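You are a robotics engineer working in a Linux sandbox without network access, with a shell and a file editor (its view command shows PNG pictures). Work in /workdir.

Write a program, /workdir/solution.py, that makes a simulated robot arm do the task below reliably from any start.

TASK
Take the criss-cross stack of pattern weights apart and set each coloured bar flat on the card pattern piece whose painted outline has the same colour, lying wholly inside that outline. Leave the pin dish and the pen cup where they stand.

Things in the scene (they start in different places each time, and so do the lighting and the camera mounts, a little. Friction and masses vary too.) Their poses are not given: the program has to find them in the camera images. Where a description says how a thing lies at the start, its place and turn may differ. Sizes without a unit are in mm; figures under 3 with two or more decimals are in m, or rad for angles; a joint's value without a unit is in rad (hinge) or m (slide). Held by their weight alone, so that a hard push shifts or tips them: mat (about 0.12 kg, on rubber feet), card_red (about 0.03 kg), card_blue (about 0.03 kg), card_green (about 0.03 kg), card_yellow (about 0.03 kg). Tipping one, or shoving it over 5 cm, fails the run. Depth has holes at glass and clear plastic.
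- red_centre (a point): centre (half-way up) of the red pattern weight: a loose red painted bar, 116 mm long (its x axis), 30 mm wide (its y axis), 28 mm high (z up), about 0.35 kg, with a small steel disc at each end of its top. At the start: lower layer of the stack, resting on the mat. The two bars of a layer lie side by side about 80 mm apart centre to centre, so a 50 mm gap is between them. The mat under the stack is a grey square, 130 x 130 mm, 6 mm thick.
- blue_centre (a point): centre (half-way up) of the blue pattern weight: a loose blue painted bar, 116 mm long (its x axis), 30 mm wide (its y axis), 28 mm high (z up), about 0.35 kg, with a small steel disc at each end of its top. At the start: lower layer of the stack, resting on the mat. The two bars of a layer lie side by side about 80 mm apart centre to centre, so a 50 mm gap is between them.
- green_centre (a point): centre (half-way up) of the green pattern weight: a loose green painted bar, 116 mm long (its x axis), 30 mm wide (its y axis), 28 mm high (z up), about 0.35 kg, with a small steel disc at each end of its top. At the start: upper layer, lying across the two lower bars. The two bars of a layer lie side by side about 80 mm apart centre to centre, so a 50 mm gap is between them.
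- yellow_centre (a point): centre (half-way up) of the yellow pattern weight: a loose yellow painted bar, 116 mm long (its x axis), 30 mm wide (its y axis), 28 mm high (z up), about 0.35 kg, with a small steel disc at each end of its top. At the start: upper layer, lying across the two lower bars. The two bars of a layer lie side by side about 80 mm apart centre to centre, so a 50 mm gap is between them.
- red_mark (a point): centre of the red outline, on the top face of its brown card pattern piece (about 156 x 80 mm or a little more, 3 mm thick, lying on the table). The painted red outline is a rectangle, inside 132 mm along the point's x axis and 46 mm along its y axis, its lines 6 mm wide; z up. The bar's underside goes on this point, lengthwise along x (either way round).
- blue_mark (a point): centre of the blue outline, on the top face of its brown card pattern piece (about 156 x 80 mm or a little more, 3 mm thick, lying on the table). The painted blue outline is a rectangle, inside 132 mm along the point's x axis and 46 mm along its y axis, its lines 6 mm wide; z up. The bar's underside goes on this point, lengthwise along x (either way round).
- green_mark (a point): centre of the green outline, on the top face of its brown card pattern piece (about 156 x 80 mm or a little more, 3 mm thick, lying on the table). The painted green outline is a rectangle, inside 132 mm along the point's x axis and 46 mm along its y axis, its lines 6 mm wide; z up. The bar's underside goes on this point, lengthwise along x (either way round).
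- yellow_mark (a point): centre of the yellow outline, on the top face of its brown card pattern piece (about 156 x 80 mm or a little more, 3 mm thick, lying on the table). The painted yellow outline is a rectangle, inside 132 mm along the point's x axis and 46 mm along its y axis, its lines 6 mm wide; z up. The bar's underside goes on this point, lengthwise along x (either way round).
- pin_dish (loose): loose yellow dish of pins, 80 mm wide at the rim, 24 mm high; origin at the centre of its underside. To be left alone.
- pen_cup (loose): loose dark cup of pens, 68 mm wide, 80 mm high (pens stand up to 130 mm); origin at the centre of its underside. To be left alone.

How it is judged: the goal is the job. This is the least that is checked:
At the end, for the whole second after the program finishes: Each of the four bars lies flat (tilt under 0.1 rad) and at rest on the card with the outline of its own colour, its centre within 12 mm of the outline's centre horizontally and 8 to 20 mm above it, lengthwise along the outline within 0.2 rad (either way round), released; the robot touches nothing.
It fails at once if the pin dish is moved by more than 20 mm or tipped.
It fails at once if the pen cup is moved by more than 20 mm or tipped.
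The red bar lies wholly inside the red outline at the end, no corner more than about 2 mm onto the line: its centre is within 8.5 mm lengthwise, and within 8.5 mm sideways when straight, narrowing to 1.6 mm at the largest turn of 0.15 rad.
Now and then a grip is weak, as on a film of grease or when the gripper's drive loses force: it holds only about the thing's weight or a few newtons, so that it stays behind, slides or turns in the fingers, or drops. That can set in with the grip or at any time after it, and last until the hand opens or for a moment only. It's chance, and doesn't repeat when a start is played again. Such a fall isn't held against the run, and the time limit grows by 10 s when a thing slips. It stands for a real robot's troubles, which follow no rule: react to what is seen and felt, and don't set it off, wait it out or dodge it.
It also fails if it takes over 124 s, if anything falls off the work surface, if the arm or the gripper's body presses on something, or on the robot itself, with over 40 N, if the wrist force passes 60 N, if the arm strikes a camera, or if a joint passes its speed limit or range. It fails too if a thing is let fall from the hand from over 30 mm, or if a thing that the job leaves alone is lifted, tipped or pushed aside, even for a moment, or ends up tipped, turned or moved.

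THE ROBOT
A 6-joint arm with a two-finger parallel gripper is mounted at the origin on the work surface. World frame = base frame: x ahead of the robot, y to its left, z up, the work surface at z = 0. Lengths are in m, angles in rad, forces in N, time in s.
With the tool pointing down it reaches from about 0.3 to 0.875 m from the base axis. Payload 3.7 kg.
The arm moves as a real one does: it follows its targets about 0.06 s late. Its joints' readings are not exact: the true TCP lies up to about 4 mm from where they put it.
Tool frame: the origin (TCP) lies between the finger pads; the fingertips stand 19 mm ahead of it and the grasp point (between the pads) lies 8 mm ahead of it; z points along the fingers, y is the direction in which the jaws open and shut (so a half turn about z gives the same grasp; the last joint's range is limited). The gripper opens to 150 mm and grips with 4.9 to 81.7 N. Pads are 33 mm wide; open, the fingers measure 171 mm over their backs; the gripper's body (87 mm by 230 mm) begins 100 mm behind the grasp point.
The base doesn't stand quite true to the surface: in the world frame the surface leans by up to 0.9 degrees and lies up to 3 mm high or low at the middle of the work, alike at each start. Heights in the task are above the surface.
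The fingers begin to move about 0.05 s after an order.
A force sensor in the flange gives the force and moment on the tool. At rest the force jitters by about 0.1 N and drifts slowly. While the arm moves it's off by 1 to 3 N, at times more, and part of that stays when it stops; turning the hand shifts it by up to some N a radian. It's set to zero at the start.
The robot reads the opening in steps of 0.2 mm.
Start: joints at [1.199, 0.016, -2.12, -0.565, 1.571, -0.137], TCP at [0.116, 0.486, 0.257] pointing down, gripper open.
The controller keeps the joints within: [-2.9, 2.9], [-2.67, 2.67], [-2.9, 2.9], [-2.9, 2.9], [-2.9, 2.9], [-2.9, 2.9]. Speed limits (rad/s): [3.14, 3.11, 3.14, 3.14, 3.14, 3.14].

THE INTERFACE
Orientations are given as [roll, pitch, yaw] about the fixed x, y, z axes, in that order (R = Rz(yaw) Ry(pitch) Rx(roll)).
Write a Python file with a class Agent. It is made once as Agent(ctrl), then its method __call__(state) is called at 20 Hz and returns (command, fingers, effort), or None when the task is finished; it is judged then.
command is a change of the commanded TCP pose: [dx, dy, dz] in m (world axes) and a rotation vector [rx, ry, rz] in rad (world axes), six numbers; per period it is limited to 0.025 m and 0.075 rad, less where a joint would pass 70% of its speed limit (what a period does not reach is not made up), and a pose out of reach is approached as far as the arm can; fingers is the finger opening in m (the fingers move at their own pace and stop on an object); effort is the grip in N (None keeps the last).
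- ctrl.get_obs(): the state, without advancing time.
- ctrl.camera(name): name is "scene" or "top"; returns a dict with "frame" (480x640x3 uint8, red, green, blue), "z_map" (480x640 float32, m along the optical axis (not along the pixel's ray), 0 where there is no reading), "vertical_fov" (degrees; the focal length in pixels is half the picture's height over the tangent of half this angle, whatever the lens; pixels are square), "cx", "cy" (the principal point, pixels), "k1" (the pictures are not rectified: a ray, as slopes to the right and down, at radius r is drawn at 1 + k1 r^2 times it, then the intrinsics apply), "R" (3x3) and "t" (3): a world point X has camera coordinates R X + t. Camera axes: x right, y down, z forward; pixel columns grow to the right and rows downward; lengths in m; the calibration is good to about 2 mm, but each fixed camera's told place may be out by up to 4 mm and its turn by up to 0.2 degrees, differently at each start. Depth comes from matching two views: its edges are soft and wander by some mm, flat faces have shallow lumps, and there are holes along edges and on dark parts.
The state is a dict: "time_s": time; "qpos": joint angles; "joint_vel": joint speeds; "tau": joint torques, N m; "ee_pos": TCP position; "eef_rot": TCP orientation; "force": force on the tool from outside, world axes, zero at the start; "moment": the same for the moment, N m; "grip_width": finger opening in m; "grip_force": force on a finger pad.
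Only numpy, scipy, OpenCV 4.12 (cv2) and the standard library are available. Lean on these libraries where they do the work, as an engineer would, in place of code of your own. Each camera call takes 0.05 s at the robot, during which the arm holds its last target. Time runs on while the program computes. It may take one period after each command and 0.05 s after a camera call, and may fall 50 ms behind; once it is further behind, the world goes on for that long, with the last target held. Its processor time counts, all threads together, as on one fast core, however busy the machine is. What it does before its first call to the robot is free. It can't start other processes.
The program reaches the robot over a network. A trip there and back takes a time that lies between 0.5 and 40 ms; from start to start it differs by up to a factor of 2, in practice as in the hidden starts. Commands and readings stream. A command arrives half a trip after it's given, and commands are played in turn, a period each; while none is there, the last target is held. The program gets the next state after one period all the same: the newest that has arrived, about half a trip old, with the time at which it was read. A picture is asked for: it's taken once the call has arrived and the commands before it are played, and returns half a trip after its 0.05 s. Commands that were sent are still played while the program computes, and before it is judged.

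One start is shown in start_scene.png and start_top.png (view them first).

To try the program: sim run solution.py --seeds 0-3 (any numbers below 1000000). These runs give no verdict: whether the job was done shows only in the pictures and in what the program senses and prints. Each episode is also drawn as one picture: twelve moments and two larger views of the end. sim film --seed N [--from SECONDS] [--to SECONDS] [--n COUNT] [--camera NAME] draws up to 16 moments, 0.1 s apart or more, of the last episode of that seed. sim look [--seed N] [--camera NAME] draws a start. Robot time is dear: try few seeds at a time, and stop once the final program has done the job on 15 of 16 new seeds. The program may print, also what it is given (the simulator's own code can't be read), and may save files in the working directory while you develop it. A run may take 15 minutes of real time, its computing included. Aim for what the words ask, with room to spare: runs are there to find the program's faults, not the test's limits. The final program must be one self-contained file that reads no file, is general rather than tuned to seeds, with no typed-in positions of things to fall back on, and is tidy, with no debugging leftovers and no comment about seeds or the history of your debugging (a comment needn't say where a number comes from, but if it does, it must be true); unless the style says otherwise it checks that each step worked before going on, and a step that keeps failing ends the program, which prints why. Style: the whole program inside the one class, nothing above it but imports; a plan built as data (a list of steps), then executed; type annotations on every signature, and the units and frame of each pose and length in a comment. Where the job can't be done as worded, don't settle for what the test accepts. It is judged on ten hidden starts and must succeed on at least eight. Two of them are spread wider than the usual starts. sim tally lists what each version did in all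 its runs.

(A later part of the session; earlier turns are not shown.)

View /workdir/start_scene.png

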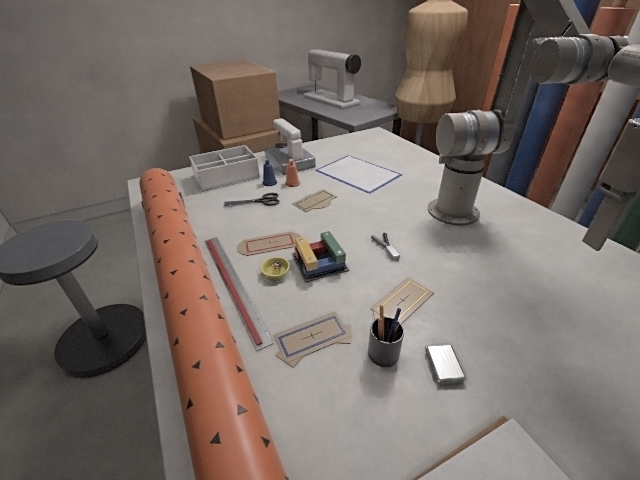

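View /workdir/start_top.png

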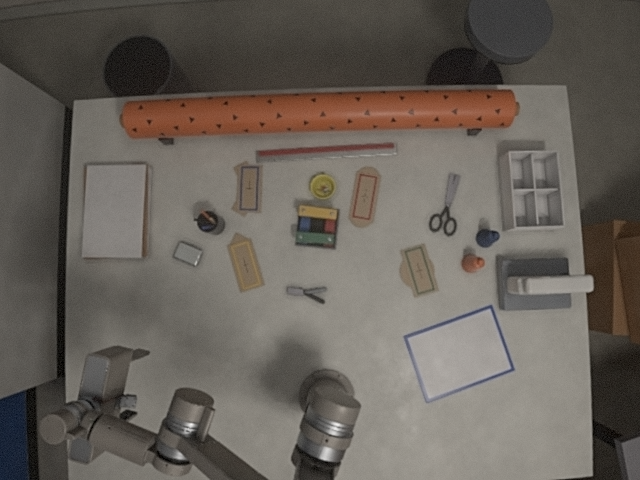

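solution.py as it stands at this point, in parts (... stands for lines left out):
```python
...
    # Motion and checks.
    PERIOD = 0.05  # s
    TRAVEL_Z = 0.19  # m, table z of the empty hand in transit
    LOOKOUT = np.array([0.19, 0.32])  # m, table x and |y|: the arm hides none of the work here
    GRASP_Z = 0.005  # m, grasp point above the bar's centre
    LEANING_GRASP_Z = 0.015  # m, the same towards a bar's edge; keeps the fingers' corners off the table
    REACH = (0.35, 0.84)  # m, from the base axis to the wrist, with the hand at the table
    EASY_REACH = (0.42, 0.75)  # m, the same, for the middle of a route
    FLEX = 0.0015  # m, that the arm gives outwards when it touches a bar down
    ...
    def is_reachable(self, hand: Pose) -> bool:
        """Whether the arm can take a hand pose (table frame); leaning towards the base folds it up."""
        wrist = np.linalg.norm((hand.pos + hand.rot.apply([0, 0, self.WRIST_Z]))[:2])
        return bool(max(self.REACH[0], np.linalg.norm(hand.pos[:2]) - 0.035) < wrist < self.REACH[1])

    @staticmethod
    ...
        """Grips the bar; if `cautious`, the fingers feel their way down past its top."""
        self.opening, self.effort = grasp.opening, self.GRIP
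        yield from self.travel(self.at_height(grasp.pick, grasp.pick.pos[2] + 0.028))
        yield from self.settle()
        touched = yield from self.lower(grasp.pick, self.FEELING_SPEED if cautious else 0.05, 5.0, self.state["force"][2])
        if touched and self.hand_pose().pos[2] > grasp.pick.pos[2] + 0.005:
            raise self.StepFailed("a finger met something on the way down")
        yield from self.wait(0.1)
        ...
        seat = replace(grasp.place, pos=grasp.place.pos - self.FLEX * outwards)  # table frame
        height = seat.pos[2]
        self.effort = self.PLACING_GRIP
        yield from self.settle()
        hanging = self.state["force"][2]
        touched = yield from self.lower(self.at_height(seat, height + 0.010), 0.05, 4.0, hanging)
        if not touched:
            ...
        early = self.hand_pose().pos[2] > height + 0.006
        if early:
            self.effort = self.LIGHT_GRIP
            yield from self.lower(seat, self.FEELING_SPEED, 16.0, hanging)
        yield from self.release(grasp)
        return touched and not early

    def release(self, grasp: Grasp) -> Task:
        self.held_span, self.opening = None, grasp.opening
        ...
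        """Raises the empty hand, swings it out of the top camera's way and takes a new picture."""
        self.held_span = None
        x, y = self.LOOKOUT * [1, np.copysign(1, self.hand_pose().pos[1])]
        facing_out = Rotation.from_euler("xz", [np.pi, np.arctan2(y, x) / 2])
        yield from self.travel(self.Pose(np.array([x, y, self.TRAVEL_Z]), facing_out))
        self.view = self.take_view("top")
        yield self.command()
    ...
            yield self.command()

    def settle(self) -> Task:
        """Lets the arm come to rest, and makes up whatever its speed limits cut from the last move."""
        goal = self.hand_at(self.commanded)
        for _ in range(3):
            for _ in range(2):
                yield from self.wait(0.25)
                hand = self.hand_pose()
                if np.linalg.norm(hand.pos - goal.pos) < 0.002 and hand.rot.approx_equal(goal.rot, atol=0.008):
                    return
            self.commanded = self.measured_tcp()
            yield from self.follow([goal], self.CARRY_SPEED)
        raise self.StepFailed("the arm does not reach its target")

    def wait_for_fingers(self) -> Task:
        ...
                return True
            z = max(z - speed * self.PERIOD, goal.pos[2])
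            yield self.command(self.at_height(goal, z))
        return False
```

```bash
cd /workdir; python3 - <<'E'
s=open('solution.py').read()
def rep(a,b):
    global s
    assert a in s,a
    s=s.replace(a,b)
rep('''16.0, hanging)
''','''16.0, hanging)
        if seat.rot.apply([0, 0, -1])[2] < 0.9:  # a leaning fingertip may be on the card, and would drag it
            yield from self.follow([self.at_height(seat, self.hand_pose().pos[2] + 0.002)], 0.05)
''')
rep("        return bool(max(self.REACH[0], np.linalg.norm(hand.pos[:2]) - 0.035) < wrist < self.REACH[1])","        nearest = max(self.REACH[0], np.linalg.norm(hand.pos[:2]) - 0.035)\n        return bool(nearest < wrist < self.REACH[1] and abs(self.twist(hand)) < self.MOST_TWIST)")
rep("REACH = (0.35,","REACH = (0.34,")
rep("    FLEX =","    MOST_TWIST = 2.6  # rad, of the hand from the arm's heading\n    FLEX =")
rep("[0.19, 0.32]","[0.16, 0.33]")
rep('''        facing_out = Rotation.from_euler("xz", [np.pi, np.arctan2(y, x) / 2])
''','')
rep("self.TRAVEL_Z]), facing_out)",'self.TRAVEL_Z]), Rotation.from_euler("x", np.pi))')
rep('''cut from the last move."""''','''cut from the last move.

        Returns whether it is at its target.
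        """''')
rep("atol=0.008):\n                    return\n","atol=0.008):\n                    return True\n")
rep('        raise self.StepFailed("the arm does not reach its target")','        return False')
rep('''0.028))
        yield from self.settle()
''','''0.028))
        if not (yield from self.settle()):
            raise self.StepFailed("the arm does not reach the bar")
''')
open('solution.py','w').write(s)
E
cat -n solution.py | sed -n 1,330p; awk 'length>120{print FNR": "length}' solution.py
```

```bash
cd /workdir; cat -n solution.py | sed -n 331,620p
```

```bash
cd /workdir; cat -n solution.py | sed -n 621,900p
```

```text
     1	from collections.abc import Callable, Generator
     2	from dataclasses import dataclass, field, replace
     3	from itertools import product
     4	from typing import Any
     5	
     6	import cv2
     7	import numpy as np
     8	from scipy import ndimage
     9	from scipy.optimize import linear_sum_assignment
    10	from scipy.signal import convolve
    11	from scipy.spatial.distance import cdist
    12	from scipy.spatial.transform import Rotation, Slerp
    13	
    14	
    15	class Agent:
    16	    """Takes the stack of pattern weights apart and lays each bar inside its own outline.
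    17	
    18	    Lengths are in m, angles in rad, forces in N and times in s, unless noted. Frames:
    19	      world  the robot's base frame, as its joint readings tell it.
    20	      table  x, y: world x, y as the top camera tells them; z: height above the work surface.
    21	      bar    origin at a bar's centre, x along it, z out of the face with the steel discs.
    22	      hand   the tool's axes (z along the fingers, y across the jaws), origin at the grasp point.
    23	    """
    24	
    25	    Command = tuple[np.ndarray, float, float]
    26	    Task = Generator[Command, None, Any]
    27	
    28	    class StepFailed(Exception):
    29	        """A step did not have its intended result; the message says why."""
    30	
    31	    @dataclass(frozen=True)
    32	    class Step:
    33	        action: str  # name of the method that carries the step out
    34	        arguments: tuple[str, ...]
    35	        tries: int
    36	
    37	    @dataclass(frozen=True)
    38	    class Pose:
    39	        pos: np.ndarray  # m, in the frame named where the pose is used
    40	        rot: Rotation  # from the posed thing's axes to that frame
    41	
    42	    @dataclass(frozen=True)
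    43	    class View:
    44	        camera: dict[str, Any]  # calibration, world frame
    45	        plane: np.ndarray  # the surface as this camera sees it: world z = plane . (x, y, 1), m
    46	        rgb: np.ndarray  # per pixel, scaled so that the bare surface is (1, 1, 1)
    47	        hsv: np.ndarray  # per pixel, hue in degrees
    48	        points: np.ndarray  # per pixel, m, table frame
    49	        time: float  # s
    50	        bars: dict[str, "Agent.Pose"] = field(default_factory=dict)  # those found in it so far, table frame
    51	        tracked: set[str] = field(default_factory=set)  # cards followed into it so far
    52	
    53	    @dataclass(frozen=True)
    54	    class Grasp:
    55	        pick: "Agent.Pose"  # hand pose, table frame
    56	        place: "Agent.Pose"  # hand pose, table frame
    57	        start: "Agent.Pose"  # bar pose, table frame
    58	        goal: "Agent.Pose"  # bar pose, table frame
    59	        span: float  # m, the bar's size between the pads
    60	        opening: float  # m, finger opening on the way in and out
    61	
    62	    # The things, m.
    63	    COLOURS = ("green", "yellow", "red", "blue")  # upper layer first
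    64	    HUES = {"red": 0.0, "yellow": 43.0, "green": 150.0, "blue": 221.0}  # degrees
    65	    PAINT_WEIGHTS = np.array([0.6, 1.9, -1.5])  # of log red, green, blue: yellow high, dark paint low
    66	    BAR_HALF = np.array([0.058, 0.015, 0.014])  # bar frame
    67	    DISC_X = 0.043  # bar frame, either way from the centre
    68	    OUTLINE_HALF = np.array([0.066, 0.023])  # inside of the line, along and across
    69	    LINE_WIDTH = 0.006
    70	    CARD_TOP = 0.003  # table z
    71	    PEN_TOP = 0.135  # table z, with a margin
    72	    SEARCH_AREA = np.array([[0.22, -0.60], [0.85, 0.60]])  # lowest and highest table x, y
    73	
    74	    # The hand, m, hand frame.
    75	    TCP_TO_GRASP = 0.008
    76	    TIP_Z = 0.011
    77	    FINGER_HALF_X = 0.0165
    78	    FINGER_THICKNESS = 0.012
    79	    BODY_Z = -0.100
    80	    BODY_HALF = np.array([0.0435, 0.115])
    81	    WRIST_Z = -0.29
    82	    OPENING = 0.066  # for a grasp across a bar
    83	    FULL_OPENING = 0.149  # for a grasp by its ends
    84	
    85	    # Motion and checks.
    86	    PERIOD = 0.05  # s
    87	    TRAVEL_Z = 0.19  # m, table z of the empty hand in transit
    88	    LOOKOUT = np.array([0.16, 0.33])  # m, table x and |y|: the arm hides none of the work here
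    89	    GRASP_Z = 0.005  # m, grasp point above the bar's centre
    90	    LEANING_GRASP_Z = 0.015  # m, the same towards a bar's edge; keeps the fingers' corners off the table
    91	    REACH = (0.34, 0.84)  # m, from the base axis to the wrist, with the hand at the table
    92	    EASY_REACH = (0.42, 0.75)  # m, the same, for the middle of a route
    93	    MOST_TWIST = 2.6  # rad, of the hand from the arm's heading
    94	    FLEX = 0.0015  # m, that the arm gives outwards when it touches a bar down
    95	    AMPLE_ROOM = 0.015  # m between the hand and any obstacle
    96	    TRAVEL_SPEED = 0.42  # m/s
    97	    CARRY_SPEED = 0.15  # m/s
    98	    TURN_SPEED = 1.3  # rad/s
    99	    FEELING_SPEED = 0.012  # m/s, slow enough to stop gently on contact
   100	    GRIP = 30.0  # N
   101	    PLACING_GRIP = 15.0  # N, lets the bar slide rather than jam if it touches down early
   102	    LIGHT_GRIP = 6.0  # N, lets a bar that has slipped settle flat between the pads
   103	    GOOD_MARGIN = 0.0035  # m from every corner out to the line; a centred bar has 0.008
   104	    ROUGH_MARGIN = -0.016  # m, a bar on its card but still to be centred
   105	    CREEP_RATE = 0.04  # 1/s, a bar's usual creeping speed over its lengthwise offset
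   106	    CREEP_SPEED = 0.0002  # m/s, where that levels off
   107	    TIME_LIMIT = 124.0  # s
   108	    CENTRING_TIME = 5.0  # s, allowance for centring one bar, or for the look afterwards
   109	
   110	    def __init__(self, ctrl: Any) -> None:
   111	        self.ctrl = ctrl
   112	        self.state: dict[str, Any] = {}
   113	        self.opening = self.OPENING  # m, commanded
   114	        self.effort = self.GRIP
   115	        self.held_span: float | None = None  # m, while a bar should be in the hand
   116	        self.commanded: Agent.Pose | None = None  # TCP, world frame
   117	        self.rays: dict[str, np.ndarray] = {}
   118	        self.view: Agent.View | None = None  # the latest picture from the top camera
   119	        self.surface = np.zeros(3)  # world z = surface . (x, y, 1), m
   120	        self.marks: dict[str, Agent.Pose] = {}  # outline centres, table frame
   121	        self.surveyed_view: Agent.View | None = None  # with the cards still bare
   122	        self.surveyed_marks: dict[str, Agent.Pose] = {}  # outline centres then, table frame
   123	        self.offset = np.zeros(2)  # m, world x, y minus table x, y
   124	        self.offset_cov = np.eye(2) * 0.006**2  # m^2
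   125	        self.card_offsets: dict[str, np.ndarray] = {}  # m, the same offset as found at each card
   126	        self.first_sightings: dict[str, tuple[float, float]] = {}  # s, and m along the outline, since set down
   127	        self.last_move_clean = False
   128	        self.roll_heading = np.array([0.0, 1.0, 0.0])  # table frame: a dropped bar rolls the way it was going
   129	        self.runner = self.execute(self.build_plan())
   130	
   131	    def __call__(self, state: dict[str, Any]) -> Command | None:
   132	        self.state = state
   133	        self.commanded = self.commanded or self.measured_tcp()
   134	        return next(self.runner, None)
   135	
   136	    # ------------------------------------------------------------------ plan
   137	
   138	    def build_plan(self) -> list[Step]:
   139	        plan = [self.Step("survey", (), tries=3)]
   140	        plan += [self.Step("deliver", (colour,), tries=7) for colour in self.COLOURS]
   141	        plan += [self.Step("true_up", (), tries=6)]
   142	        return plan
   143	
   144	    def execute(self, plan: list[Step]) -> Task:
   145	        for step in plan:
   146	            name = " ".join((step.action, *step.arguments))
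   147	            for _ in range(step.tries):
   148	                try:
   149	                    yield from getattr(self, step.action)(*step.arguments)
   150	                    break
   151	                except self.StepFailed as failure:
   152	                    print(f"{self.state['time_s']:.1f} s, {name}: {failure}")
   153	                    yield from self.withdraw_and_look()
   154	            else:
   155	                print(f"Stopped: '{name}' failed {step.tries} times, for the reasons above.")
   156	                return
   157	        print(f"Done after {self.state['time_s']:.1f} s.")
   158	
   159	    def survey(self) -> Task:
   160	        """Finds the work surface and the four outlines."""
   161	        yield self.command()
   162	        self.view = self.take_view("top")
   163	        self.surface = (self.view.plane + self.take_view("scene").plane) / 2
   164	        self.marks = self.find_marks()
   165	        self.surveyed_view, self.surveyed_marks = self.view, dict(self.marks)
   166	
   167	    def deliver(self, colour: str) -> Task:
   168	        """Brings a bar to its card from wherever it lies; centring it finely is left to `true_up`."""
   169	        if self.check(colour) >= self.ROUGH_MARGIN:
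   170	            return
   171	        bar = self.find_bar(colour)
   172	        obstacles = self.find_obstacles(bar)
   173	        goals = self.resting_poses(colour, bar)
   174	        upright = self.shows_discs(bar)
   175	        grasp = self.choose_grasp(bar, goals[:1], obstacles) if upright else self.choose_righting(bar, goals, obstacles)
   176	        if grasp is None:
   177	            raise self.StepFailed("no grasp leaves room for the hand and the arm")
   178	        route = self.choose_route(grasp, obstacles)
   179	        rolled_towards = (grasp.goal.rot * bar.rot.inv()).apply(self.roll_heading)
   180	
   181	        self.first_sightings.pop(colour, None)
   182	        cautious, self.last_move_clean = not (self.last_move_clean and upright), False
   183	        yield from self.pick(grasp, cautious)
   184	        yield from self.carry(route)
   185	        self.last_move_clean = yield from self.place(grasp)
   186	        self.roll_heading = rolled_towards  # so that any further quarter turn goes on the same way
   187	        yield from self.withdraw_and_look()
   188	        if self.check(colour) < self.ROUGH_MARGIN:
   189	            raise self.StepFailed("the bar does not lie flat on its card with its discs up")
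   190	        if upright and self.last_move_clean:
   191	            self.learn_offset(colour, grasp)
   192	
   193	    def true_up(self) -> Task:
   194	        """Centres bars until one picture shows all four well inside their lines.
   195	
   196	        An off-centre bar creeps along its card, so this is done last and in one quick round.
   197	        """
   198	        for colour in self.COLOURS:
   199	            yield from self.deliver(colour)
   200	        if min(self.check(colour) for colour in self.COLOURS) < self.wanted_margin():
   201	            grasps = {}
   202	            for colour in self.bars_to_centre():
   203	                grasps[colour] = yield from self.centre(colour)
   204	            yield from self.withdraw_and_look()
   205	            for colour, grasp in grasps.items():
   206	                if grasp is not None and self.check(colour) > 0:
   207	                    self.learn_card_offset(colour, grasp)
   208	        margins = {colour: self.check(colour) for colour in self.COLOURS}
   209	        report = ", ".join(f"{colour} {margin * 1000:.1f}" for colour, margin in margins.items())
   210	        if min(margins.values()) < self.wanted_margin():
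   211	            raise self.StepFailed(f"a bar is too near its line (margins in mm: {report})")
   212	        print(f"Margins to the lines in mm: {report}")
   213	
   214	    def wanted_margin(self) -> float:
   215	        """The least margin in m to finish with, which shrinks as time runs out."""
   216	        return float(np.interp(self.time_left(), [2 * self.CENTRING_TIME, 6 * self.CENTRING_TIME], [0.0, self.GOOD_MARGIN]))
   217	
   218	    def time_left(self) -> float:
   219	        return self.TIME_LIMIT - self.state["time_s"]
   220	
   221	    def bars_to_centre(self) -> list[str]:
   222	        """The bars that would be near their lines by the end of a round, nearest the hand first."""
   223	        bars = {colour: self.find_bar(colour) for colour in self.COLOURS}
   224	        worst_first = sorted(bars, key={colour: self.margin(colour, bar) for colour, bar in bars.items()}.get)
   225	        chosen = worst_first[:1]
   226	        for _ in worst_first[1:]:
   227	            duration = (len(chosen) + 1) * self.CENTRING_TIME
   228	            due = [colour for colour in worst_first if colour not in chosen
   229	                   and self.margin(colour, self.forecast(colour, bars[colour], duration)) < self.GOOD_MARGIN + 0.0005]
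   230	            if due and duration + self.CENTRING_TIME < self.time_left():
   231	                chosen.append(due[0])
   232	        hand = self.hand_pose().pos
   233	        return sorted(chosen, key={colour: abs(bar.pos[1] - hand[1]) for colour, bar in bars.items()}.get)
   234	
   235	    def centre(self, colour: str) -> Task:
   236	        """Lifts a bar just off its card and sets it back in the middle; returns the grasp, if any had room."""
   237	        seen = self.find_bar(colour)
   238	        bar = self.forecast(colour, seen, self.CENTRING_TIME / 2)
   239	        goal = self.at_height(self.resting_poses(colour, bar)[0], bar.pos[2])
   240	        grasp = self.choose_grasp(bar, [goal], self.find_obstacles(seen))
   241	        if grasp is None:
   242	            print(f"No room to centre the {colour} bar.")
   243	            return None
   244	        jaws = grasp.place.rot.apply([0, 1, 0])
   245	        shift = jaws * (jaws[:2] @ (self.card_offsets.get(colour, self.offset) - self.offset))
   246	        pick, place = (replace(hand, pos=hand.pos + shift) for hand in (grasp.pick, grasp.place))
   247	        del self.first_sightings[colour]
   248	        yield from self.pick(replace(grasp, pick=pick), cautious=False)
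   249	        self.effort = self.PLACING_GRIP
   250	        yield from self.follow([self.at_height(hand, pick.pos[2] + 0.008) for hand in (pick, place)] + [place], 0.04)
   251	        yield from self.wait(0.15)
   252	        yield from self.release(grasp)
   253	        return grasp
   254	
   255	    def check(self, colour: str) -> float:
   256	        """A bar's margin in m in the latest picture; minus infinity unless it is upright at card height."""
   257	        bar = self.find_bar(colour)
   258	        if colour not in self.view.tracked:
   259	            self.marks[colour] = self.track_mark(colour)
   260	            self.view.tracked.add(colour)
   261	        on_card = abs(bar.pos[2] - self.BAR_HALF[2] - self.CARD_TOP) < 0.007
   262	        flat = bar.rot.apply([0, 0, 1])[2] > np.cos(0.1)
   263	        if not (on_card and flat and self.shows_discs(bar)):
   264	            return -np.inf
   265	        self.first_sightings.setdefault(colour, (self.view.time, self.seen_from(self.marks[colour], bar.pos)[0]))
   266	        return self.margin(colour, bar)
   267	
   268	    def forecast(self, colour: str, bar: Pose, seconds: float) -> Pose:
   269	        """Where a bar seen on its card (table frame) will have crept to, `seconds` from now.
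   270	
   271	        Its speed is the one seen since it was set down, weighed against the usual one.
   272	        """
   273	        mark = self.marks[colour]
   274	        along = self.seen_from(mark, bar.pos)[0]
   275	        first_time, first_along = self.first_sightings[colour]
   276	        usual = np.clip(along * self.CREEP_RATE, -self.CREEP_SPEED, self.CREEP_SPEED)
   277	        weight = 10.0  # s of watching that the usual speed is worth
   278	        speed = (along - first_along + usual * weight) / (self.view.time - first_time + weight)
   279	        creep = speed * (self.state["time_s"] + seconds - self.view.time)
   280	        return replace(bar, pos=bar.pos + mark.rot.apply([creep, 0, 0]))
   281	
   282	    def margin(self, colour: str, bar: Pose) -> float:
   283	        """Least distance in m from a corner of the bar (table frame) out to its outline."""
   284	        corners = bar.pos + bar.rot.apply(self.BAR_HALF * [[1, 1, 0], [1, -1, 0], [-1, 1, 0], [-1, -1, 0]])
   285	        return float((self.OUTLINE_HALF - abs(self.seen_from(self.marks[colour], corners)[:, :2])).min())
   286	
   287	    def learn_offset(self, colour: str, grasp: Grasp) -> None:
   288	        """Kalman update of the camera-to-robot offset from where a delivered bar is seen to lie.
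   289	
   290	        The jaws centre the bar, but along the pads it keeps the error it was picked with.
   291	        """
   292	        error = self.find_bar(colour).pos[:2] - grasp.goal.pos[:2]  # m, table frame
   293	        pads_at_pick, pads_at_place = (hand.rot.apply([1, 0, 0])[:2] for hand in (grasp.pick, grasp.place))
   294	        model = np.eye(2) - np.outer(pads_at_place, pads_at_pick)
   295	        cov = self.offset_cov + np.eye(2) * 0.001**2
   296	        gain = cov @ model.T @ np.linalg.inv(model @ cov @ model.T + np.eye(2) * 0.0015**2)
   297	        self.card_offsets[colour] = self.offset
   298	        self.learn_card_offset(colour, grasp)
   299	        self.offset = self.offset - gain @ error
   300	        self.offset_cov = cov - gain @ model @ cov
   301	
   302	    def learn_card_offset(self, colour: str, grasp: Grasp) -> None:
   303	        """Corrects the offset at one card by the error, across the jaws, of the bar just set on it."""
   304	        jaws = grasp.place.rot.apply([0, 1, 0])[:2]
   305	        error = self.find_bar(colour).pos[:2] - grasp.goal.pos[:2]  # m, table frame
   306	        self.card_offsets[colour] = self.card_offsets.get(colour, self.offset) - jaws * (jaws @ error)
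   307	
   308	    # ------------------------------------------------------------ perception
   309	
   310	    def take_view(self, name: str) -> View:
   311	        """Averages a few pictures from one camera and fits the work surface to them."""
   312	        shots = [self.ctrl.camera(name) for _ in range(3)]
   313	        camera = shots[0]
   314	        depths = np.array([shot["z_map"] for shot in shots])
   315	        readings = (depths > 0).sum(axis=0)
   316	        depth = depths.sum(axis=0) / np.maximum(readings, 1)
   317	        nearest = ndimage.distance_transform_edt(readings == 0, return_distances=False, return_indices=True)
   318	        if name not in self.rays:
   319	            pixels = np.dstack(np.meshgrid(np.arange(depth.shape[1]), np.arange(depth.shape[0])))
   320	            slopes = cv2.undistortPoints(pixels.reshape(-1, 1, 2).astype(np.float32), *self.lens(camera))
   321	            self.rays[name] = np.dstack([slopes.reshape(pixels.shape), np.ones(depth.shape)])
   322	        points = (self.rays[name] * depth[tuple(nearest)][..., None] - camera["t"]) @ camera["R"]
   323	
   324	        near_surface = self.in_search_area(points) & (abs(points[..., 2]) < 0.02)
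   325	        sample = points[near_surface][::5]
   326	        design = np.column_stack([sample[:, :2], np.ones(len(sample))])
   327	        bare = np.ones(len(sample), bool)
   328	        for _ in range(5):
   329	            plane = np.linalg.lstsq(design[bare], sample[bare, 2], rcond=None)[0]
   330	            residual = sample[:, 2] - design @ plane
216: 124
429: 127
433: 123
458: 124
558: 123
561: 125
562: 125
638: 123
647: 124
691: 122
```

```text
   331	            bare = abs(residual) < 2.3 * residual[bare].std()
   332	        points[..., 2] -= points[..., :2] @ plane[:2] + plane[2]
   333	
   334	        rgb = np.mean([shot["frame"] for shot in shots], axis=0, dtype=np.float32) + 1
   335	        rgb /= np.median(rgb[near_surface][::5], axis=0)
   336	        return self.View(camera, plane, rgb, cv2.cvtColor(rgb, cv2.COLOR_RGB2HSV), points, self.state["time_s"])
   337	
   338	    @staticmethod
   339	    def lens(camera: dict[str, Any]) -> tuple[np.ndarray, np.ndarray]:
   340	        """OpenCV's camera matrix (pixels) and distortion coefficients."""
   341	        focal = camera["frame"].shape[0] / 2 / np.tan(np.radians(camera["vertical_fov"]) / 2)
   342	        matrix = np.array([[focal, 0, camera["cx"]], [0, focal, camera["cy"]], [0, 0, 1]])
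   343	        return matrix, np.array([camera["k1"], 0, 0, 0])
   344	
   345	    def in_search_area(self, points: np.ndarray) -> np.ndarray:
   346	        (x0, y0), (x1, y1) = self.SEARCH_AREA
   347	        return (points[..., 0] > x0) & (points[..., 0] < x1) & (points[..., 1] > y0) & (points[..., 1] < y1)
   348	
   349	    def sample(self, image: np.ndarray, points: np.ndarray, view: View | None = None) -> np.ndarray:
   350	        """A view's image where points (m, table frame, shape rows x columns x 3) appear in it."""
   351	        view = view or self.view
   352	        world = points.copy()
   353	        world[..., 2] += points[..., :2] @ view.plane[:2] + view.plane[2]
   354	        local = world @ view.camera["R"].T + view.camera["t"]
   355	        slopes = local[..., :2] / local[..., 2:]
   356	        matrix, distortion = self.lens(view.camera)
   357	        slopes *= 1 + distortion[0] * (slopes**2).sum(axis=-1, keepdims=True)
   358	        pixels = (slopes * matrix[0, 0] + matrix[:2, 2]).astype(np.float32)
   359	        return cv2.remap(image, pixels, None, cv2.INTER_LINEAR, borderMode=cv2.BORDER_REPLICATE)
   360	
   361	    @staticmethod
   362	    def rectangle(half: np.ndarray, z: float = 0.0) -> tuple[np.ndarray, np.ndarray]:
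   363	        """Points (m) along a centred rectangle's sides, short of its corners, and their normals."""
   364	        points, normals = [], []
   365	        for axis in (0, 1):
   366	            along = np.linspace(-1, 1, int(half[1 - axis] / 0.002)) * (half[1 - axis] - 0.005)
   367	            for sign in (-1, 1):
   368	                normal = sign * np.eye(3)[axis]
   369	                points.append(normal * half[axis] + np.outer(along, np.eye(3)[1 - axis]) + [0, 0, z])
   370	                normals.append(np.tile(normal, (len(along), 1)))
   371	        return np.vstack(points), np.vstack(normals)
   372	
   373	    def refine(self, pose: Pose, probes: np.ndarray, score: Callable[[np.ndarray], np.ndarray]) -> Pose:
   374	        """Slides and turns a pose (table frame) to where the picture scores best, coarse to fine.
   375	
   376	        `probes` are sets of points (m) in the posed thing's frame; `score` takes their colours,
   377	        shaped trials x sets x points x 3, and gives one number per trial.
   378	        """
   379	        for reach, step in ((3, 0.0016), (2, 0.0007), (2, 0.00025)):  # steps each way, m
   380	            trials = np.mgrid[(slice(-reach, reach + 1),) * 3].reshape(3, -1).T * step
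   381	            shifts = trials * [1, 1, 0]
   382	            turns = Rotation.from_euler("z", trials[:, 2] / self.BAR_HALF[0]) * pose.rot
   383	            points = probes.reshape(-1, 3) @ turns.as_matrix().transpose(0, 2, 1) + (pose.pos + shifts)[:, None]
   384	            best = int(score(self.sample(self.view.rgb, points).reshape(-1, *probes.shape)).argmax())
   385	            pose = self.Pose(pose.pos + shifts[best], turns[best])
   386	        return pose
   387	
   388	    def find_marks(self) -> dict[str, Pose]:
   389	        """Finds four thin rectangles on brown card, then tells them apart by colour."""
   390	        cell = 0.0025  # m per cell of the table map
   391	        xs, ys = (np.arange(low, high, cell) for low, high in self.SEARCH_AREA.T)
   392	        grid = np.dstack(np.meshgrid(xs, ys, [self.CARD_TOP], indexing="ij"))
   393	        picture = self.sample(self.view.rgb, grid)
   394	        hue, saturation, _ = cv2.split(cv2.cvtColor(picture, cv2.COLOR_RGB2HSV))
   395	        flat = self.sample(self.view.points, grid)[..., 2] < 0.012
   396	        brown = (flat & (hue > 10) & (hue < 65) & (saturation > 0.08) & (saturation < 0.45)).astype(np.float32)
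   397	        paint = np.clip(np.log(picture) @ self.PAINT_WEIGHTS * 100 + 128, 0, 255).astype(np.float32)
   398	        lines = np.clip((paint - cv2.medianBlur(paint.round().astype(np.uint8), 11)) / 100, -0.1, 0.1) * flat
   399	
   400	        # Each score is the weaker of two opposite half outlines, times how brown the inside is.
   401	        line, normals = self.rectangle(self.OUTLINE_HALF + self.LINE_WIDTH / 2)
   402	        reach = int(np.linalg.norm(line, axis=1).max() / cell) + 2  # cells
   403	
   404	        def mean_over(image: np.ndarray, points: np.ndarray, turn: Rotation) -> np.ndarray:
   405	            kernel = np.zeros((2 * reach + 1,) * 2, np.float32)
   406	            np.add.at(kernel, tuple(np.rint(turn.apply(points)[:, :2] / cell).astype(int).T + reach), 1 / len(points))
   407	            return cv2.filter2D(image, -1, kernel, borderType=cv2.BORDER_CONSTANT)
   408	
   409	        turns = Rotation.from_euler("z", np.arange(-90, 90, 4), degrees=True)
   410	        half = normals.sum(axis=1) > 0
   411	        scores = []
   412	        for turn in turns:
   413	            first, second = mean_over(lines, line[half], turn), mean_over(lines, line[~half], turn)
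   414	            strength = np.clip(0, np.minimum(first, second), np.maximum(first, second))
   415	            scores.append(strength * mean_over(brown, line * [0.75, 0.3, 0], turn))
   416	        scores = np.dstack(scores)
   417	        best = abs(scores).max(axis=2)
   418	
   419	        marks = []
   420	        for _ in self.COLOURS:
   421	            peak = np.unravel_index(best.argmax(), best.shape)
   422	            if best[peak] < 0.04:
   423	                raise self.StepFailed(f"only {len(marks)} outlines are to be seen")
   424	            index = int(abs(scores[peak]).argmax())
   425	            marks.append(self.fit_mark(self.Pose(grid[peak], turns[index]), light=scores[peak][index] > 0))
   426	            best[np.linalg.norm(grid - grid[peak], axis=2) < 0.07] = 0
   427	
   428	        # How each paint differs from the card inside it: log red/green, log blue/green, log green.
   429	        paints = {"red": (0.7, -0.1, -0.7), "yellow": (0.1, -0.9, 0.4), "green": (-0.4, -0.3, -0.9), "blue": (-0.1, 0.6, -0.7)}
   430	        tints = []
   431	        for mark in marks:
   432	            samples = np.array([line, line * [0.75, 0.3, 0]])
   433	            on, inside = np.median(np.log(self.sample(self.view.rgb, mark.pos + samples @ mark.rot.as_matrix().T)), axis=1)
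   434	            red, green, blue = on - inside
   435	            tints.append([red - green, blue - green, green / 2])
   436	        likeness = 1 - cdist([paints[colour] for colour in self.COLOURS], tints, "cosine")
   437	        rows, columns = linear_sum_assignment(likeness, maximize=True)
   438	        if likeness[rows, columns].min() < 0.6:
   439	            raise self.StepFailed("the outlines do not show the four expected colours")
   440	        return {self.COLOURS[row]: marks[column] for row, column in zip(rows, columns)}
   441	
   442	    def fit_mark(self, mark: Pose, light: bool) -> Pose:
   443	        """Refines the pose (table frame) of an outline that is lighter, or else darker, than its card."""
   444	        line, normals = self.rectangle(self.OUTLINE_HALF + self.LINE_WIDTH / 2)
   445	
   446	        def contrast(colours: np.ndarray) -> np.ndarray:
   447	            on, inside, outside = (np.log(colours) @ self.PAINT_WEIGHTS).mean(axis=2).T
   448	            return (on - (inside + outside) / 2) * (1 if light else -1)
   449	
   450	        return self.refine(mark, line + np.multiply.outer([0, -self.LINE_WIDTH, self.LINE_WIDTH], normals), contrast)
   451	
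   452	    def track_mark(self, colour: str) -> Pose:
   453	        """An outline's pose now (table frame), from matching its card to the survey's picture.
   454	
   455	        The match is on brownness, which shadows hardly change, and keeps clear of raised things.
   456	        """
   457	        first, mark = self.surveyed_marks[colour], self.marks[colour]
   458	        probes = np.mgrid[-0.1:0.101:0.005, -0.05:0.051:0.005, 0:1].reshape(3, 1, -1).transpose(1, 2, 0)  # m, outline frame
   459	        clear = np.ones(probes.shape[1], bool)
   460	        for view, pose in ((self.surveyed_view, first), (self.view, mark)):
   461	            raised = cv2.dilate(cv2.medianBlur(view.points[..., 2].astype(np.float32), 3), np.ones((5, 5)))
   462	            clear &= self.sample(raised, pose.pos + probes @ pose.rot.as_matrix().T, view)[0] < 0.012
   463	        probes = probes[:, clear]
   464	        before = self.sample(self.surveyed_view.rgb, first.pos + probes @ first.rot.as_matrix().T, self.surveyed_view)
   465	
   466	        def match(colours: np.ndarray) -> np.ndarray:
   467	            change = np.log(colours[:, 0] / before) @ [1, 0, -1]
   468	            return -np.log1p(((change - np.median(change, axis=1, keepdims=True)) / 0.03) ** 2).mean(axis=1)
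   469	
   470	        for _ in range(15):
   471	            previous, mark = mark, self.refine(mark, probes, match)
   472	            if np.linalg.norm(mark.pos - previous.pos) < 0.002 and mark.rot.approx_equal(previous.rot, atol=0.03):
   473	                break
   474	        return mark
   475	
   476	    def find_bar(self, colour: str) -> Pose:
   477	        """The pose (table frame) of an uncovered bar in the latest picture, taking its top for the true one."""
   478	        if colour not in self.view.bars:
   479	            self.view.bars[colour] = self.fit_bar(self.spot_bar(colour))
   480	        return self.view.bars[colour]
   481	
   482	    def spot_bar(self, colour: str) -> Pose:
   483	        """The rough pose (table frame) of the raised patch of a colour that is most like a bar."""
   484	        hue, saturation, _ = cv2.split(self.view.hsv)
   485	        points = self.view.points
   486	        painted = (abs((hue - self.HUES[colour] + 180) % 360 - 180) < (21 if colour in ("red", "yellow") else 40))
   487	        painted &= saturation > (0.1 if colour in ("red", "yellow") else 0.04)
   488	        raised = (points[..., 2] > 0.019) & (points[..., 2] < 0.11) & self.in_search_area(points)
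   489	        mask = cv2.morphologyEx((painted & raised).astype(np.uint8), cv2.MORPH_CLOSE, np.ones((3, 3)))
   490	        count, labels = cv2.connectedComponents(cv2.morphologyEx(mask, cv2.MORPH_OPEN, np.ones((5, 5))))
   491	        candidates = []
   492	        for label in range(1, count):
   493	            blob = points[labels == label]
   494	            blob = blob[blob[:, 2] > np.percentile(blob[:, 2], 70) - 0.02]
   495	            variances, axes = np.linalg.eigh(np.cov(blob[:, :2].T))
   496	            misfit = np.linalg.norm(np.sqrt(3 * abs(variances[::-1])) - self.BAR_HALF[:2])  # m
   497	            candidates.append((misfit, label, blob.mean(axis=0), np.arctan2(axes[1, 1], axes[0, 1])))
   498	        if not candidates or min(candidates)[0] > 0.016:
   499	            raise self.StepFailed(f"the {colour} bar is not to be seen whole")
   500	        _, label, centre, yaw = min(candidates)
   501	
   502	        blob = self.seen_from(self.Pose(centre, Rotation.from_euler("z", yaw)), points[labels == label])
   503	        spine = blob[(abs(blob[:, 0]) < 0.048) & (abs(blob[:, 1]) < 0.008)]
   504	        slope, rise = np.polyfit(spine[:, 0], spine[:, 2], 1)
   505	        rot = Rotation.from_euler("yz", [-np.arctan(slope) if abs(slope) > 0.08 else 0, yaw])
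   506	        return self.Pose(centre + [0, 0, rise] - rot.apply([0, 0, self.BAR_HALF[2]]), rot)
   507	
   508	    def disc_probes(self) -> np.ndarray:
   509	        """Points (m, bar frame) on the two steel discs, and as many on the paint round them."""
   510	        angles = np.linspace(0, 2 * np.pi, 16, endpoint=False)
   511	        ring = np.column_stack([np.cos(angles), np.sin(angles), 0 * angles])
   512	        radii = (np.tile([[0.0015], [0.004]], (8, 1)), 0.0095)
   513	        centres = [[sign * self.DISC_X, 0, self.BAR_HALF[2]] for sign in (-1, 1)]
   514	        return np.array([np.vstack([centre + radius * ring for centre in centres]) for radius in radii])
   515	
   516	    def shows_discs(self, bar: Pose) -> bool:
   517	        """Whether the top of a bar (table frame) is plainly greyer where its discs should be."""
   518	        discs = self.disc_probes()[0]
   519	        probes = np.array([discs, discs - np.sign(discs) * [0.016, 0, 0]])
   520	        colours = self.sample(self.view.rgb, bar.pos + probes @ bar.rot.as_matrix().T)
   521	        on_discs, on_paint = np.ptp(colours, axis=2).mean(axis=1)
   522	        return bool(on_discs < 0.82 * on_paint)
   523	
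   524	    def paint_of(self, bar: Pose) -> np.ndarray:
   525	        """The colour seen in the middle of the top of a bar (table frame)."""
   526	        middle, _ = self.rectangle(np.array([0.03, 0.007]), self.BAR_HALF[2])
   527	        return np.median(self.sample(self.view.rgb, bar.pos + bar.rot.apply(middle)[None])[0], axis=0)
   528	
   529	    @staticmethod
   530	    def unlikeness(colours: np.ndarray, paint: np.ndarray) -> np.ndarray:
   531	        """0 where a colour is the paint's, rising to 1 where it is plainly another."""
   532	        return np.tanh(np.linalg.norm(np.log(colours / paint), axis=-1) / 0.4)
   533	
   534	    def fit_bar(self, bar: Pose) -> Pose:
   535	        """Refines a bar's pose (table frame) on the edges and the discs of its top."""
   536	        edges, normals = self.rectangle(self.BAR_HALF[:2], self.BAR_HALF[2])
   537	        discs = self.disc_probes()
   538	        probes = np.hstack([edges + np.multiply.outer([0.003, -0.003], normals), discs])
   539	        weights = np.concatenate([np.full(len(edges), 1 / len(edges)), np.full(discs.shape[1], 1 / discs.shape[1])])
   540	        paint = self.paint_of(bar)
   541	
   542	        def contrast(colours: np.ndarray) -> np.ndarray:
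   543	            unlike = self.unlikeness(colours, paint)
   544	            return (unlike[:, 0] - unlike[:, 1]) @ weights
   545	
   546	        return self.refine(bar, probes, contrast)
   547	
   548	    def find_obstacles(self, bar: Pose) -> np.ndarray:
   549	        """Points (m, table frame) on the tops of everything but the given bar."""
   550	        points = self.view.points.copy()
   551	        inside = self.in_search_area(points)
   552	        # Depth misses the thin pens, so the dark cup is taken to be as tall as they can stand.
   553	        count, labels = cv2.connectedComponents((inside & (points[..., 2] > 0.038)).astype(np.uint8))
   554	        for label in range(1, count):
   555	            blob = labels == label
   556	            if points[blob, 2].max() > 0.08 and np.percentile(self.view.hsv[blob, 2], 20) < 0.38:
   557	                points[blob, 2] = np.maximum(points[blob, 2], self.PEN_TOP)
   558	        points = points[inside & (cv2.medianBlur(points[..., 2].astype(np.float32), 3) > 0.008) & (points[..., 2] > 0.008)]
   559	        # Soft depth edges smear the bar along the camera's lines of sight.
   560	        eye = -self.view.camera["t"] @ self.view.camera["R"]
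   561	        level_with_top = points + (eye - points) * (bar.pos[2] + self.BAR_HALF[2] - points[:, 2:]) / (eye[2] - points[:, 2:])
   562	        own = (abs(self.seen_from(bar, np.array([points, level_with_top])))[..., :2] < self.BAR_HALF[:2] + 0.009).all(axis=2)
   563	        return points[~own.any(axis=0)]
   564	
   565	    @staticmethod
   566	    def seen_from(pose: Pose, points: np.ndarray) -> np.ndarray:
   567	        """Points (m) taken from the frame a pose is given in to the posed thing's own frame."""
   568	        return (points - pose.pos) @ pose.rot.as_matrix()
   569	
   570	    # ------------------------------------------------------ grasps and routes
   571	
   572	    def resting_poses(self, colour: str, bar: Pose) -> list[Pose]:
   573	        """The two ways round a bar can lie in its outline (table frame), the lesser turn first."""
   574	        mark = self.marks[colour]
   575	        same_way = mark.rot.apply([1, 0, 0]) @ bar.rot.apply([1, 0, 0]) > 0
   576	        centre = mark.pos + [0, 0, self.BAR_HALF[2]]
   577	        turns = (0, np.pi) if same_way else (np.pi, 0)
   578	        return [self.Pose(centre, mark.rot * Rotation.from_euler("z", turn)) for turn in turns]
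   579	
   580	    def choose_grasp(self, bar: Pose, goals: list[Pose], obstacles: np.ndarray) -> Grasp | None:
   581	        """The plainest grasp that has room both at the bar and at one of its goals (table frame).
   582	
   583	        A bar on its side is held by its ends, the hand leaning halfway between its present top and
   584	        its true one.
   585	        """
   586	        up = bar.rot.as_matrix()[2]  # bar frame
   587	        lean = Rotation.from_euler("x", np.arctan2(-up[1], up[2]) / 2)
   588	        # Grasp point (m, leaning bar frame), turn about the fingers (rad), opening (m), handicap (m).
   589	        if lean.magnitude() > 0.1:
   590	            options = [([0, 0, self.LEANING_GRASP_Z], np.pi / 2, self.FULL_OPENING, 0.0)]
   591	            obstacles = np.vstack([obstacles, obstacles * [1, 1, 0.6]])  # a leaning hand can meet their sides
   592	        else:
   593	            options = [([0, 0, self.GRASP_Z], np.pi / 2, self.FULL_OPENING, 0.004)]
   594	            options += [([shift, 0, self.GRASP_Z], 0.0, opening, abs(shift) * 0.2 + (self.OPENING - opening) * 0.15)
   595	                        for shift in (0.0, 0.012, -0.012, 0.024, -0.024) for opening in (self.OPENING, 0.058)]
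   596	        above_support = obstacles[obstacles[:, 2] > bar.pos[2] - abs(up) @ self.BAR_HALF + 0.006]
   597	        rated = []
   598	        for (rank, goal), (point, turn, opening, handicap) in product(enumerate(goals), options):
   599	            ways = [lean * Rotation.from_euler("xz", [np.pi, turn + flip]) for flip in (0, np.pi)]
   600	            pairs = [[self.Pose(pose.pos + (pose.rot * lean).apply(point), pose.rot * way) for pose in (bar, goal)]
   601	                     for way in ways]
   602	            pick, place = pairs[np.argmin([max(abs(self.twist(hand)) for hand in pair) for pair in pairs])]
   603	            room = min(self.clearance(pick, opening, above_support), self.clearance(place, opening, obstacles))
   604	            if room > 0 and self.is_reachable(pick) and self.is_reachable(place):
   605	                crowding = max(self.AMPLE_ROOM - room, 0) ** 2 / self.AMPLE_ROOM
   606	                grasp = self.Grasp(pick, place, bar, goal, 2 * self.BAR_HALF[0 if turn else 1], opening)
   607	                rated.append((crowding + handicap + 0.002 * rank, len(rated), grasp))
   608	        return min(rated)[2] if rated else None
   609	
   610	    def choose_righting(self, bar: Pose, goals: list[Pose], obstacles: np.ndarray) -> Grasp | None:
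   611	        """A grasp that gives a rolled bar a quarter turn back on its way to a goal (table frame).
   612	
   613	        Failing that, one that lays it on its card unturned, where it can be righted next.
   614	        """
   615	        side = np.copysign(1, bar.rot.apply([0, 1, 0]) @ self.roll_heading)  # of bar y, where the discs should be
   616	        roll = Rotation.from_euler("x", -side * np.pi / 2)
   617	        grasp = self.choose_grasp(replace(bar, rot=bar.rot * roll), goals, obstacles)
   618	        for goal in goals:
   619	            if grasp is None and self.choose_grasp(replace(goal, rot=goal.rot * roll), goals, obstacles):
   620	                grasp = self.choose_grasp(bar, [goal], obstacles)
```

```text
   621	        return grasp
   622	
   623	    def is_reachable(self, hand: Pose) -> bool:
   624	        """Whether the arm can take a hand pose (table frame); leaning towards the base folds it up."""
   625	        wrist = np.linalg.norm((hand.pos + hand.rot.apply([0, 0, self.WRIST_Z]))[:2])
   626	        nearest = max(self.REACH[0], np.linalg.norm(hand.pos[:2]) - 0.035)
   627	        return bool(nearest < wrist < self.REACH[1] and abs(self.twist(hand)) < self.MOST_TWIST)
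   628	
   629	    @staticmethod
   630	    def twist(hand: Pose) -> float:
   631	        """The angle in rad from the arm's heading to the x axis of a hand pose (table frame)."""
   632	        return float(np.angle(complex(*hand.rot.apply([1, 0, 0])[:2]) / complex(*hand.pos[:2])))
   633	
   634	    def turns_between(self, start: Pose, goal: Pose, shares: np.ndarray) -> Rotation:
   635	        """Hand rotations at shares of the way between two poses (table frame), within the wrist's range."""
   636	        first, last = (np.arctan2(pose.pos[1], pose.pos[0]) + self.twist(pose) for pose in (start, goal))
   637	        lean = (start.rot.inv() * Rotation.from_euler("z", first - last) * goal.rot).as_rotvec()
   638	        return Rotation.from_euler("z", shares * (last - first)) * start.rot * Rotation.from_rotvec(np.outer(shares, lean))
   639	
   640	    def clearance(self, hand: Pose, opening: float, obstacles: np.ndarray) -> float:
   641	        """Distance in m from the fingers and body at a pose (table frame) to the nearest obstacle.
   642	
   643	        Heights are known better than places, so gaps along the fingers count double.
   644	        """
   645	        x, y, z = self.seen_from(hand, obstacles).T
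   646	        finger_half = self.FINGER_THICKNESS / 2
   647	        fingers = [abs(x) - self.FINGER_HALF_X, abs(abs(y) - opening / 2 - finger_half) - finger_half, 2 * (z - self.TIP_Z)]
   648	        body = [abs(x) - self.BODY_HALF[0], abs(y) - self.BODY_HALF[1], 2 * (z - self.BODY_Z)]
   649	        return float(np.linalg.norm(np.maximum([fingers, body], 0), axis=1).min(initial=1.0))
   650	
   651	    def choose_route(self, grasp: Grasp, obstacles: np.ndarray) -> list[Pose]:
   652	        """Hand poses (table frame) of a low, level path that goes round things rather than over them."""
   653	        start, end = grasp.pick.pos[:2], grasp.place.pos[:2]
   654	        distance = np.linalg.norm(end - start)
   655	        sideways = np.array([start[1] - end[1], end[0] - start[0]]) / max(distance, 1e-6)
   656	        shares = np.linspace(0, 1, 25)
   657	        turns = self.turns_between(grasp.pick, grasp.place, shares)
   658	        bar_turns = turns * grasp.pick.rot.inv() * grasp.start.rot
   659	        bar_shifts = turns.apply(self.seen_from(grasp.pick, grasp.start.pos))  # m, from the grasp point
   660	        hangs = abs(bar_turns.as_matrix()[:, 2]) @ self.BAR_HALF - bar_shifts[:, 2]  # m, down to the bar's lowest point
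   661	        margin = 0.022  # m, all round the bar and the hand
   662	        obstacles = obstacles[::2]
   663	        rated = []
   664	        for bulge in (0.0, 0.05, -0.05, 0.1, -0.1, 0.15, -0.15, 0.2, -0.2):  # m
   665	            path = start + np.outer(shares, end - start) + np.outer(bulge * np.sin(np.pi * shares), sideways)
   666	            radii = np.linalg.norm(path, axis=1)
   667	            strain = abs(radii - np.clip(radii, *self.EASY_REACH)).max()  # m
   668	            level = max(grasp.pick.pos[2], grasp.place.pos[2], hangs.max() + self.CARD_TOP) + margin
   669	            overflown = 0.0  # share of the path
   670	            for xy, turn, along, shift, hang in zip(path, turns, bar_turns.apply([1, 0, 0]), bar_shifts, hangs):
   671	                near = obstacles[(abs(obstacles[:, :2] - xy) < 0.25).all(axis=1)]
   672	                from_bar = (near[:, :2] - xy - shift[:2]) @ [[along[0], -along[1]], [along[1], along[0]]]
   673	                top = near[(abs(from_bar) < self.BAR_HALF[:2] + margin + 0.01).all(axis=1), 2].max(initial=0)
   674	                overflown += (top > 0.013) / len(path)
   675	                level = max(level, top + hang + margin)
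   676	                while self.clearance(self.Pose(np.append(xy, level), turn), grasp.span, near) < margin:
   677	                    level += 0.005
   678	            length = np.linalg.norm(np.diff(path, axis=0), axis=1).sum()
   679	            route = [self.Pose(np.append(xy, level), turn) for xy, turn in zip(path, turns)]
   680	            rated.append((length * (1 + 4 * overflown) + 5 * level + 30 * strain, len(rated), route))
   681	        return min(rated)[2]
   682	
   683	    # -------------------------------------------------------------- handling
   684	
   685	    def pick(self, grasp: Grasp, cautious: bool) -> Task:
   686	        """Grips the bar; if `cautious`, the fingers feel their way down past its top."""
   687	        self.opening, self.effort = grasp.opening, self.GRIP
   688	        yield from self.travel(self.at_height(grasp.pick, grasp.pick.pos[2] + 0.028))
   689	        if not (yield from self.settle()):
   690	            raise self.StepFailed("the arm does not reach the bar")
   691	        touched = yield from self.lower(grasp.pick, self.FEELING_SPEED if cautious else 0.05, 5.0, self.state["force"][2])
   692	        if touched and self.hand_pose().pos[2] > grasp.pick.pos[2] + 0.005:
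   693	            raise self.StepFailed("a finger met something on the way down")
   694	        yield from self.wait(0.1)
   695	        self.opening = 0.0
   696	        yield from self.wait_for_fingers()
   697	        if abs(self.state["grip_width"] - grasp.span) > 0.006:
   698	            width = self.state["grip_width"]
   699	            yield from self.release(grasp)
   700	            raise self.StepFailed(f"the fingers closed to {width * 1000:.0f} mm")
   701	        self.held_span = grasp.span
   702	
   703	    def carry(self, route: list[Pose]) -> Task:
   704	        yield from self.follow(route[:1], 0.12)
   705	        yield from self.follow(route[1:], self.CARRY_SPEED)
   706	
   707	    def place(self, grasp: Grasp) -> Task:
   708	        """Sets the bar down by feel; returns whether it touched down at the expected height."""
   709	        outwards = grasp.place.pos * [1, 1, 0] / np.linalg.norm(grasp.place.pos[:2])
   710	        seat = replace(grasp.place, pos=grasp.place.pos - self.FLEX * outwards)  # table frame
   711	        height = seat.pos[2]
   712	        self.effort = self.PLACING_GRIP
   713	        yield from self.settle()
   714	        hanging = self.state["force"][2]
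   715	        touched = yield from self.lower(self.at_height(seat, height + 0.010), 0.05, 4.0, hanging)
   716	        if not touched:
   717	            touched = yield from self.lower(self.at_height(seat, height - 0.008), self.FEELING_SPEED, 3.0, hanging)
   718	        early = self.hand_pose().pos[2] > height + 0.006
   719	        if early:
   720	            self.effort = self.LIGHT_GRIP
   721	            yield from self.lower(seat, self.FEELING_SPEED, 16.0, hanging)
   722	        if seat.rot.apply([0, 0, -1])[2] < 0.9:  # a leaning fingertip may be on the card, and would drag it
   723	            yield from self.follow([self.at_height(seat, self.hand_pose().pos[2] + 0.002)], 0.05)
   724	        yield from self.release(grasp)
   725	        return touched and not early
   726	
   727	    def release(self, grasp: Grasp) -> Task:
   728	        self.held_span, self.opening = None, grasp.opening
   729	        yield from self.wait_for_fingers()
   730	
   731	    def withdraw_and_look(self) -> Task:
   732	        """Raises the empty hand, swings it out of the top camera's way and takes a new picture."""
   733	        self.held_span = None
   734	        x, y = self.LOOKOUT * [1, np.copysign(1, self.hand_pose().pos[1])]
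   735	        yield from self.travel(self.Pose(np.array([x, y, self.TRAVEL_Z]), Rotation.from_euler("x", np.pi)))
   736	        self.view = self.take_view("top")
   737	        yield self.command()
   738	
   739	    # ---------------------------------------------------------------- motion
   740	
   741	    def measured_tcp(self) -> Pose:
   742	        """The measured pose of the TCP, world frame."""
   743	        return self.Pose(np.array(self.state["ee_pos"]), Rotation.from_euler("xyz", self.state["eef_rot"]))
   744	
   745	    def hand_at(self, tcp: Pose) -> Pose:
   746	        """The hand's pose (table frame) for a pose of the TCP (world frame)."""
   747	        pos = tcp.pos + tcp.rot.apply([0, 0, self.TCP_TO_GRASP])
   748	        return self.Pose(pos - [*self.offset, self.surface @ [*(pos[:2] - self.offset), 1]], tcp.rot)
   749	
   750	    def hand_pose(self) -> Pose:
   751	        """The measured pose of the hand, table frame."""
   752	        return self.hand_at(self.measured_tcp())
   753	
   754	    def at_height(self, pose: Pose, z: float) -> Pose:
   755	        """The pose moved to table z (m)."""
   756	        return replace(pose, pos=np.append(pose.pos[:2], z))
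   757	
   758	    def command(self, target: Pose | None = None) -> Command:
   759	        """This period's command, towards a hand pose (table frame) or else to hold still."""
   760	        if self.held_span is not None and self.state["grip_width"] < self.held_span - 0.008:
   761	            raise self.StepFailed("the bar slipped out of the fingers")
   762	        change = np.zeros(6)
   763	        if target is not None:
   764	            pos = target.pos + [*self.offset, self.surface @ [*target.pos[:2], 1]]
   765	            tcp = self.Pose(pos - target.rot.apply([0, 0, self.TCP_TO_GRASP]), target.rot)
   766	            change = np.concatenate([tcp.pos - self.commanded.pos, (tcp.rot * self.commanded.rot.inv()).as_rotvec()])
   767	            self.commanded = tcp
   768	            if self.held_span is not None and np.linalg.norm(change[:2]) > 0.002:
   769	                self.roll_heading = change[:3] * [1, 1, 0]
   770	        return change, self.opening, self.effort
   771	
   772	    def wait(self, seconds: float) -> Task:
   773	        for _ in range(round(seconds / self.PERIOD)):
   774	            yield self.command()
   775	
   776	    def settle(self) -> Task:
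   777	        """Lets the arm come to rest, and makes up whatever its speed limits cut from the last move.
   778	
   779	        Returns whether it is at its target.
   780	        """
   781	        goal = self.hand_at(self.commanded)
   782	        for _ in range(3):
   783	            for _ in range(2):
   784	                yield from self.wait(0.25)
   785	                hand = self.hand_pose()
   786	                if np.linalg.norm(hand.pos - goal.pos) < 0.002 and hand.rot.approx_equal(goal.rot, atol=0.008):
   787	                    return True
   788	            self.commanded = self.measured_tcp()
   789	            yield from self.follow([goal], self.CARRY_SPEED)
   790	        return False
   791	
   792	    def wait_for_fingers(self) -> Task:
   793	        yield from self.wait(0.2)
   794	        for _ in range(30):
   795	            before = self.state["grip_width"]
   796	            yield from self.wait(0.1)
   797	            arrived = abs(self.state["grip_width"] - self.opening) < 0.006
   798	            if arrived or abs(self.state["grip_width"] - before) < 0.0005:
   799	                return
   800	
   801	    def travel(self, goal: Pose) -> Task:
   802	        """Swings the hand round the base to a pose (table frame), rising to the transit height on the way."""
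   803	        start = self.hand_at(self.commanded)
   804	        shares = np.linspace(0, 1, 20)
   805	        first, last = complex(*start.pos[:2]), complex(*goal.pos[:2])
   806	        arc = first * (last / first) ** shares
   807	        turns = self.turns_between(start, goal, shares)
   808	        path = [self.Pose(np.array([xy.real, xy.imag, self.TRAVEL_Z]), turn) for xy, turn in zip(arc, turns)]
   809	        yield from self.follow([*path, goal], self.TRAVEL_SPEED)
   810	
   811	    def follow(self, path: list[Pose], speed: float) -> Task:
   812	        """Moves through hand poses (table frame) from rest to rest, at up to `speed` m/s, rounding corners."""
   813	        path = [self.hand_at(self.commanded), *path]
   814	        places = np.array([pose.pos for pose in path])
   815	        turns = Rotation.concatenate([pose.rot for pose in path])
   816	        legs = np.maximum(np.linalg.norm(np.diff(places, axis=0), axis=1) / speed,
   817	                          (turns[1:] * turns[:-1].inv()).magnitude() / self.TURN_SPEED)  # s at full speed
   818	        knots = np.concatenate([[0], np.cumsum(legs + 1e-6)])
   819	        if knots[-1] < 0.005:
   820	            return
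   821	        count = int(np.ceil(knots[-1] / self.PERIOD))
   822	        moments = np.pad(np.linspace(0, knots[-1], count + 1), (6, 7), mode="edge")
   823	        track = np.column_stack([moments, *(np.interp(moments, knots, axis) for axis in places.T)])
   824	        window = np.hanning(10)[1:-1, None]
   825	        track = convolve(track, window / window.sum(), mode="valid")
   826	        for place, turn in zip(track[:, 1:], Slerp(knots, turns)(np.clip(track[:, 0], 0, knots[-1]))):
   827	            yield self.command(self.Pose(place, turn))
   828	
   829	    def lower(self, goal: Pose, speed: float, limit: float, baseline: float) -> Task:
   830	        """Descends to a pose (table frame) at `speed` m/s.
   831	
   832	        Stops and returns True as soon as the upward force exceeds `baseline` by `limit` N.
   833	        """
   834	        z = self.hand_at(self.commanded).pos[2]
   835	        while z > goal.pos[2]:
   836	            if self.state["force"][2] - baseline > limit:
   837	                yield self.command(self.at_height(goal, max(z, self.hand_pose().pos[2] - 0.0005)))
   838	                return True
   839	            z = max(z - speed * self.PERIOD, goal.pos[2])
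   840	            yield self.command(self.at_height(goal, z))
   841	        return False
```

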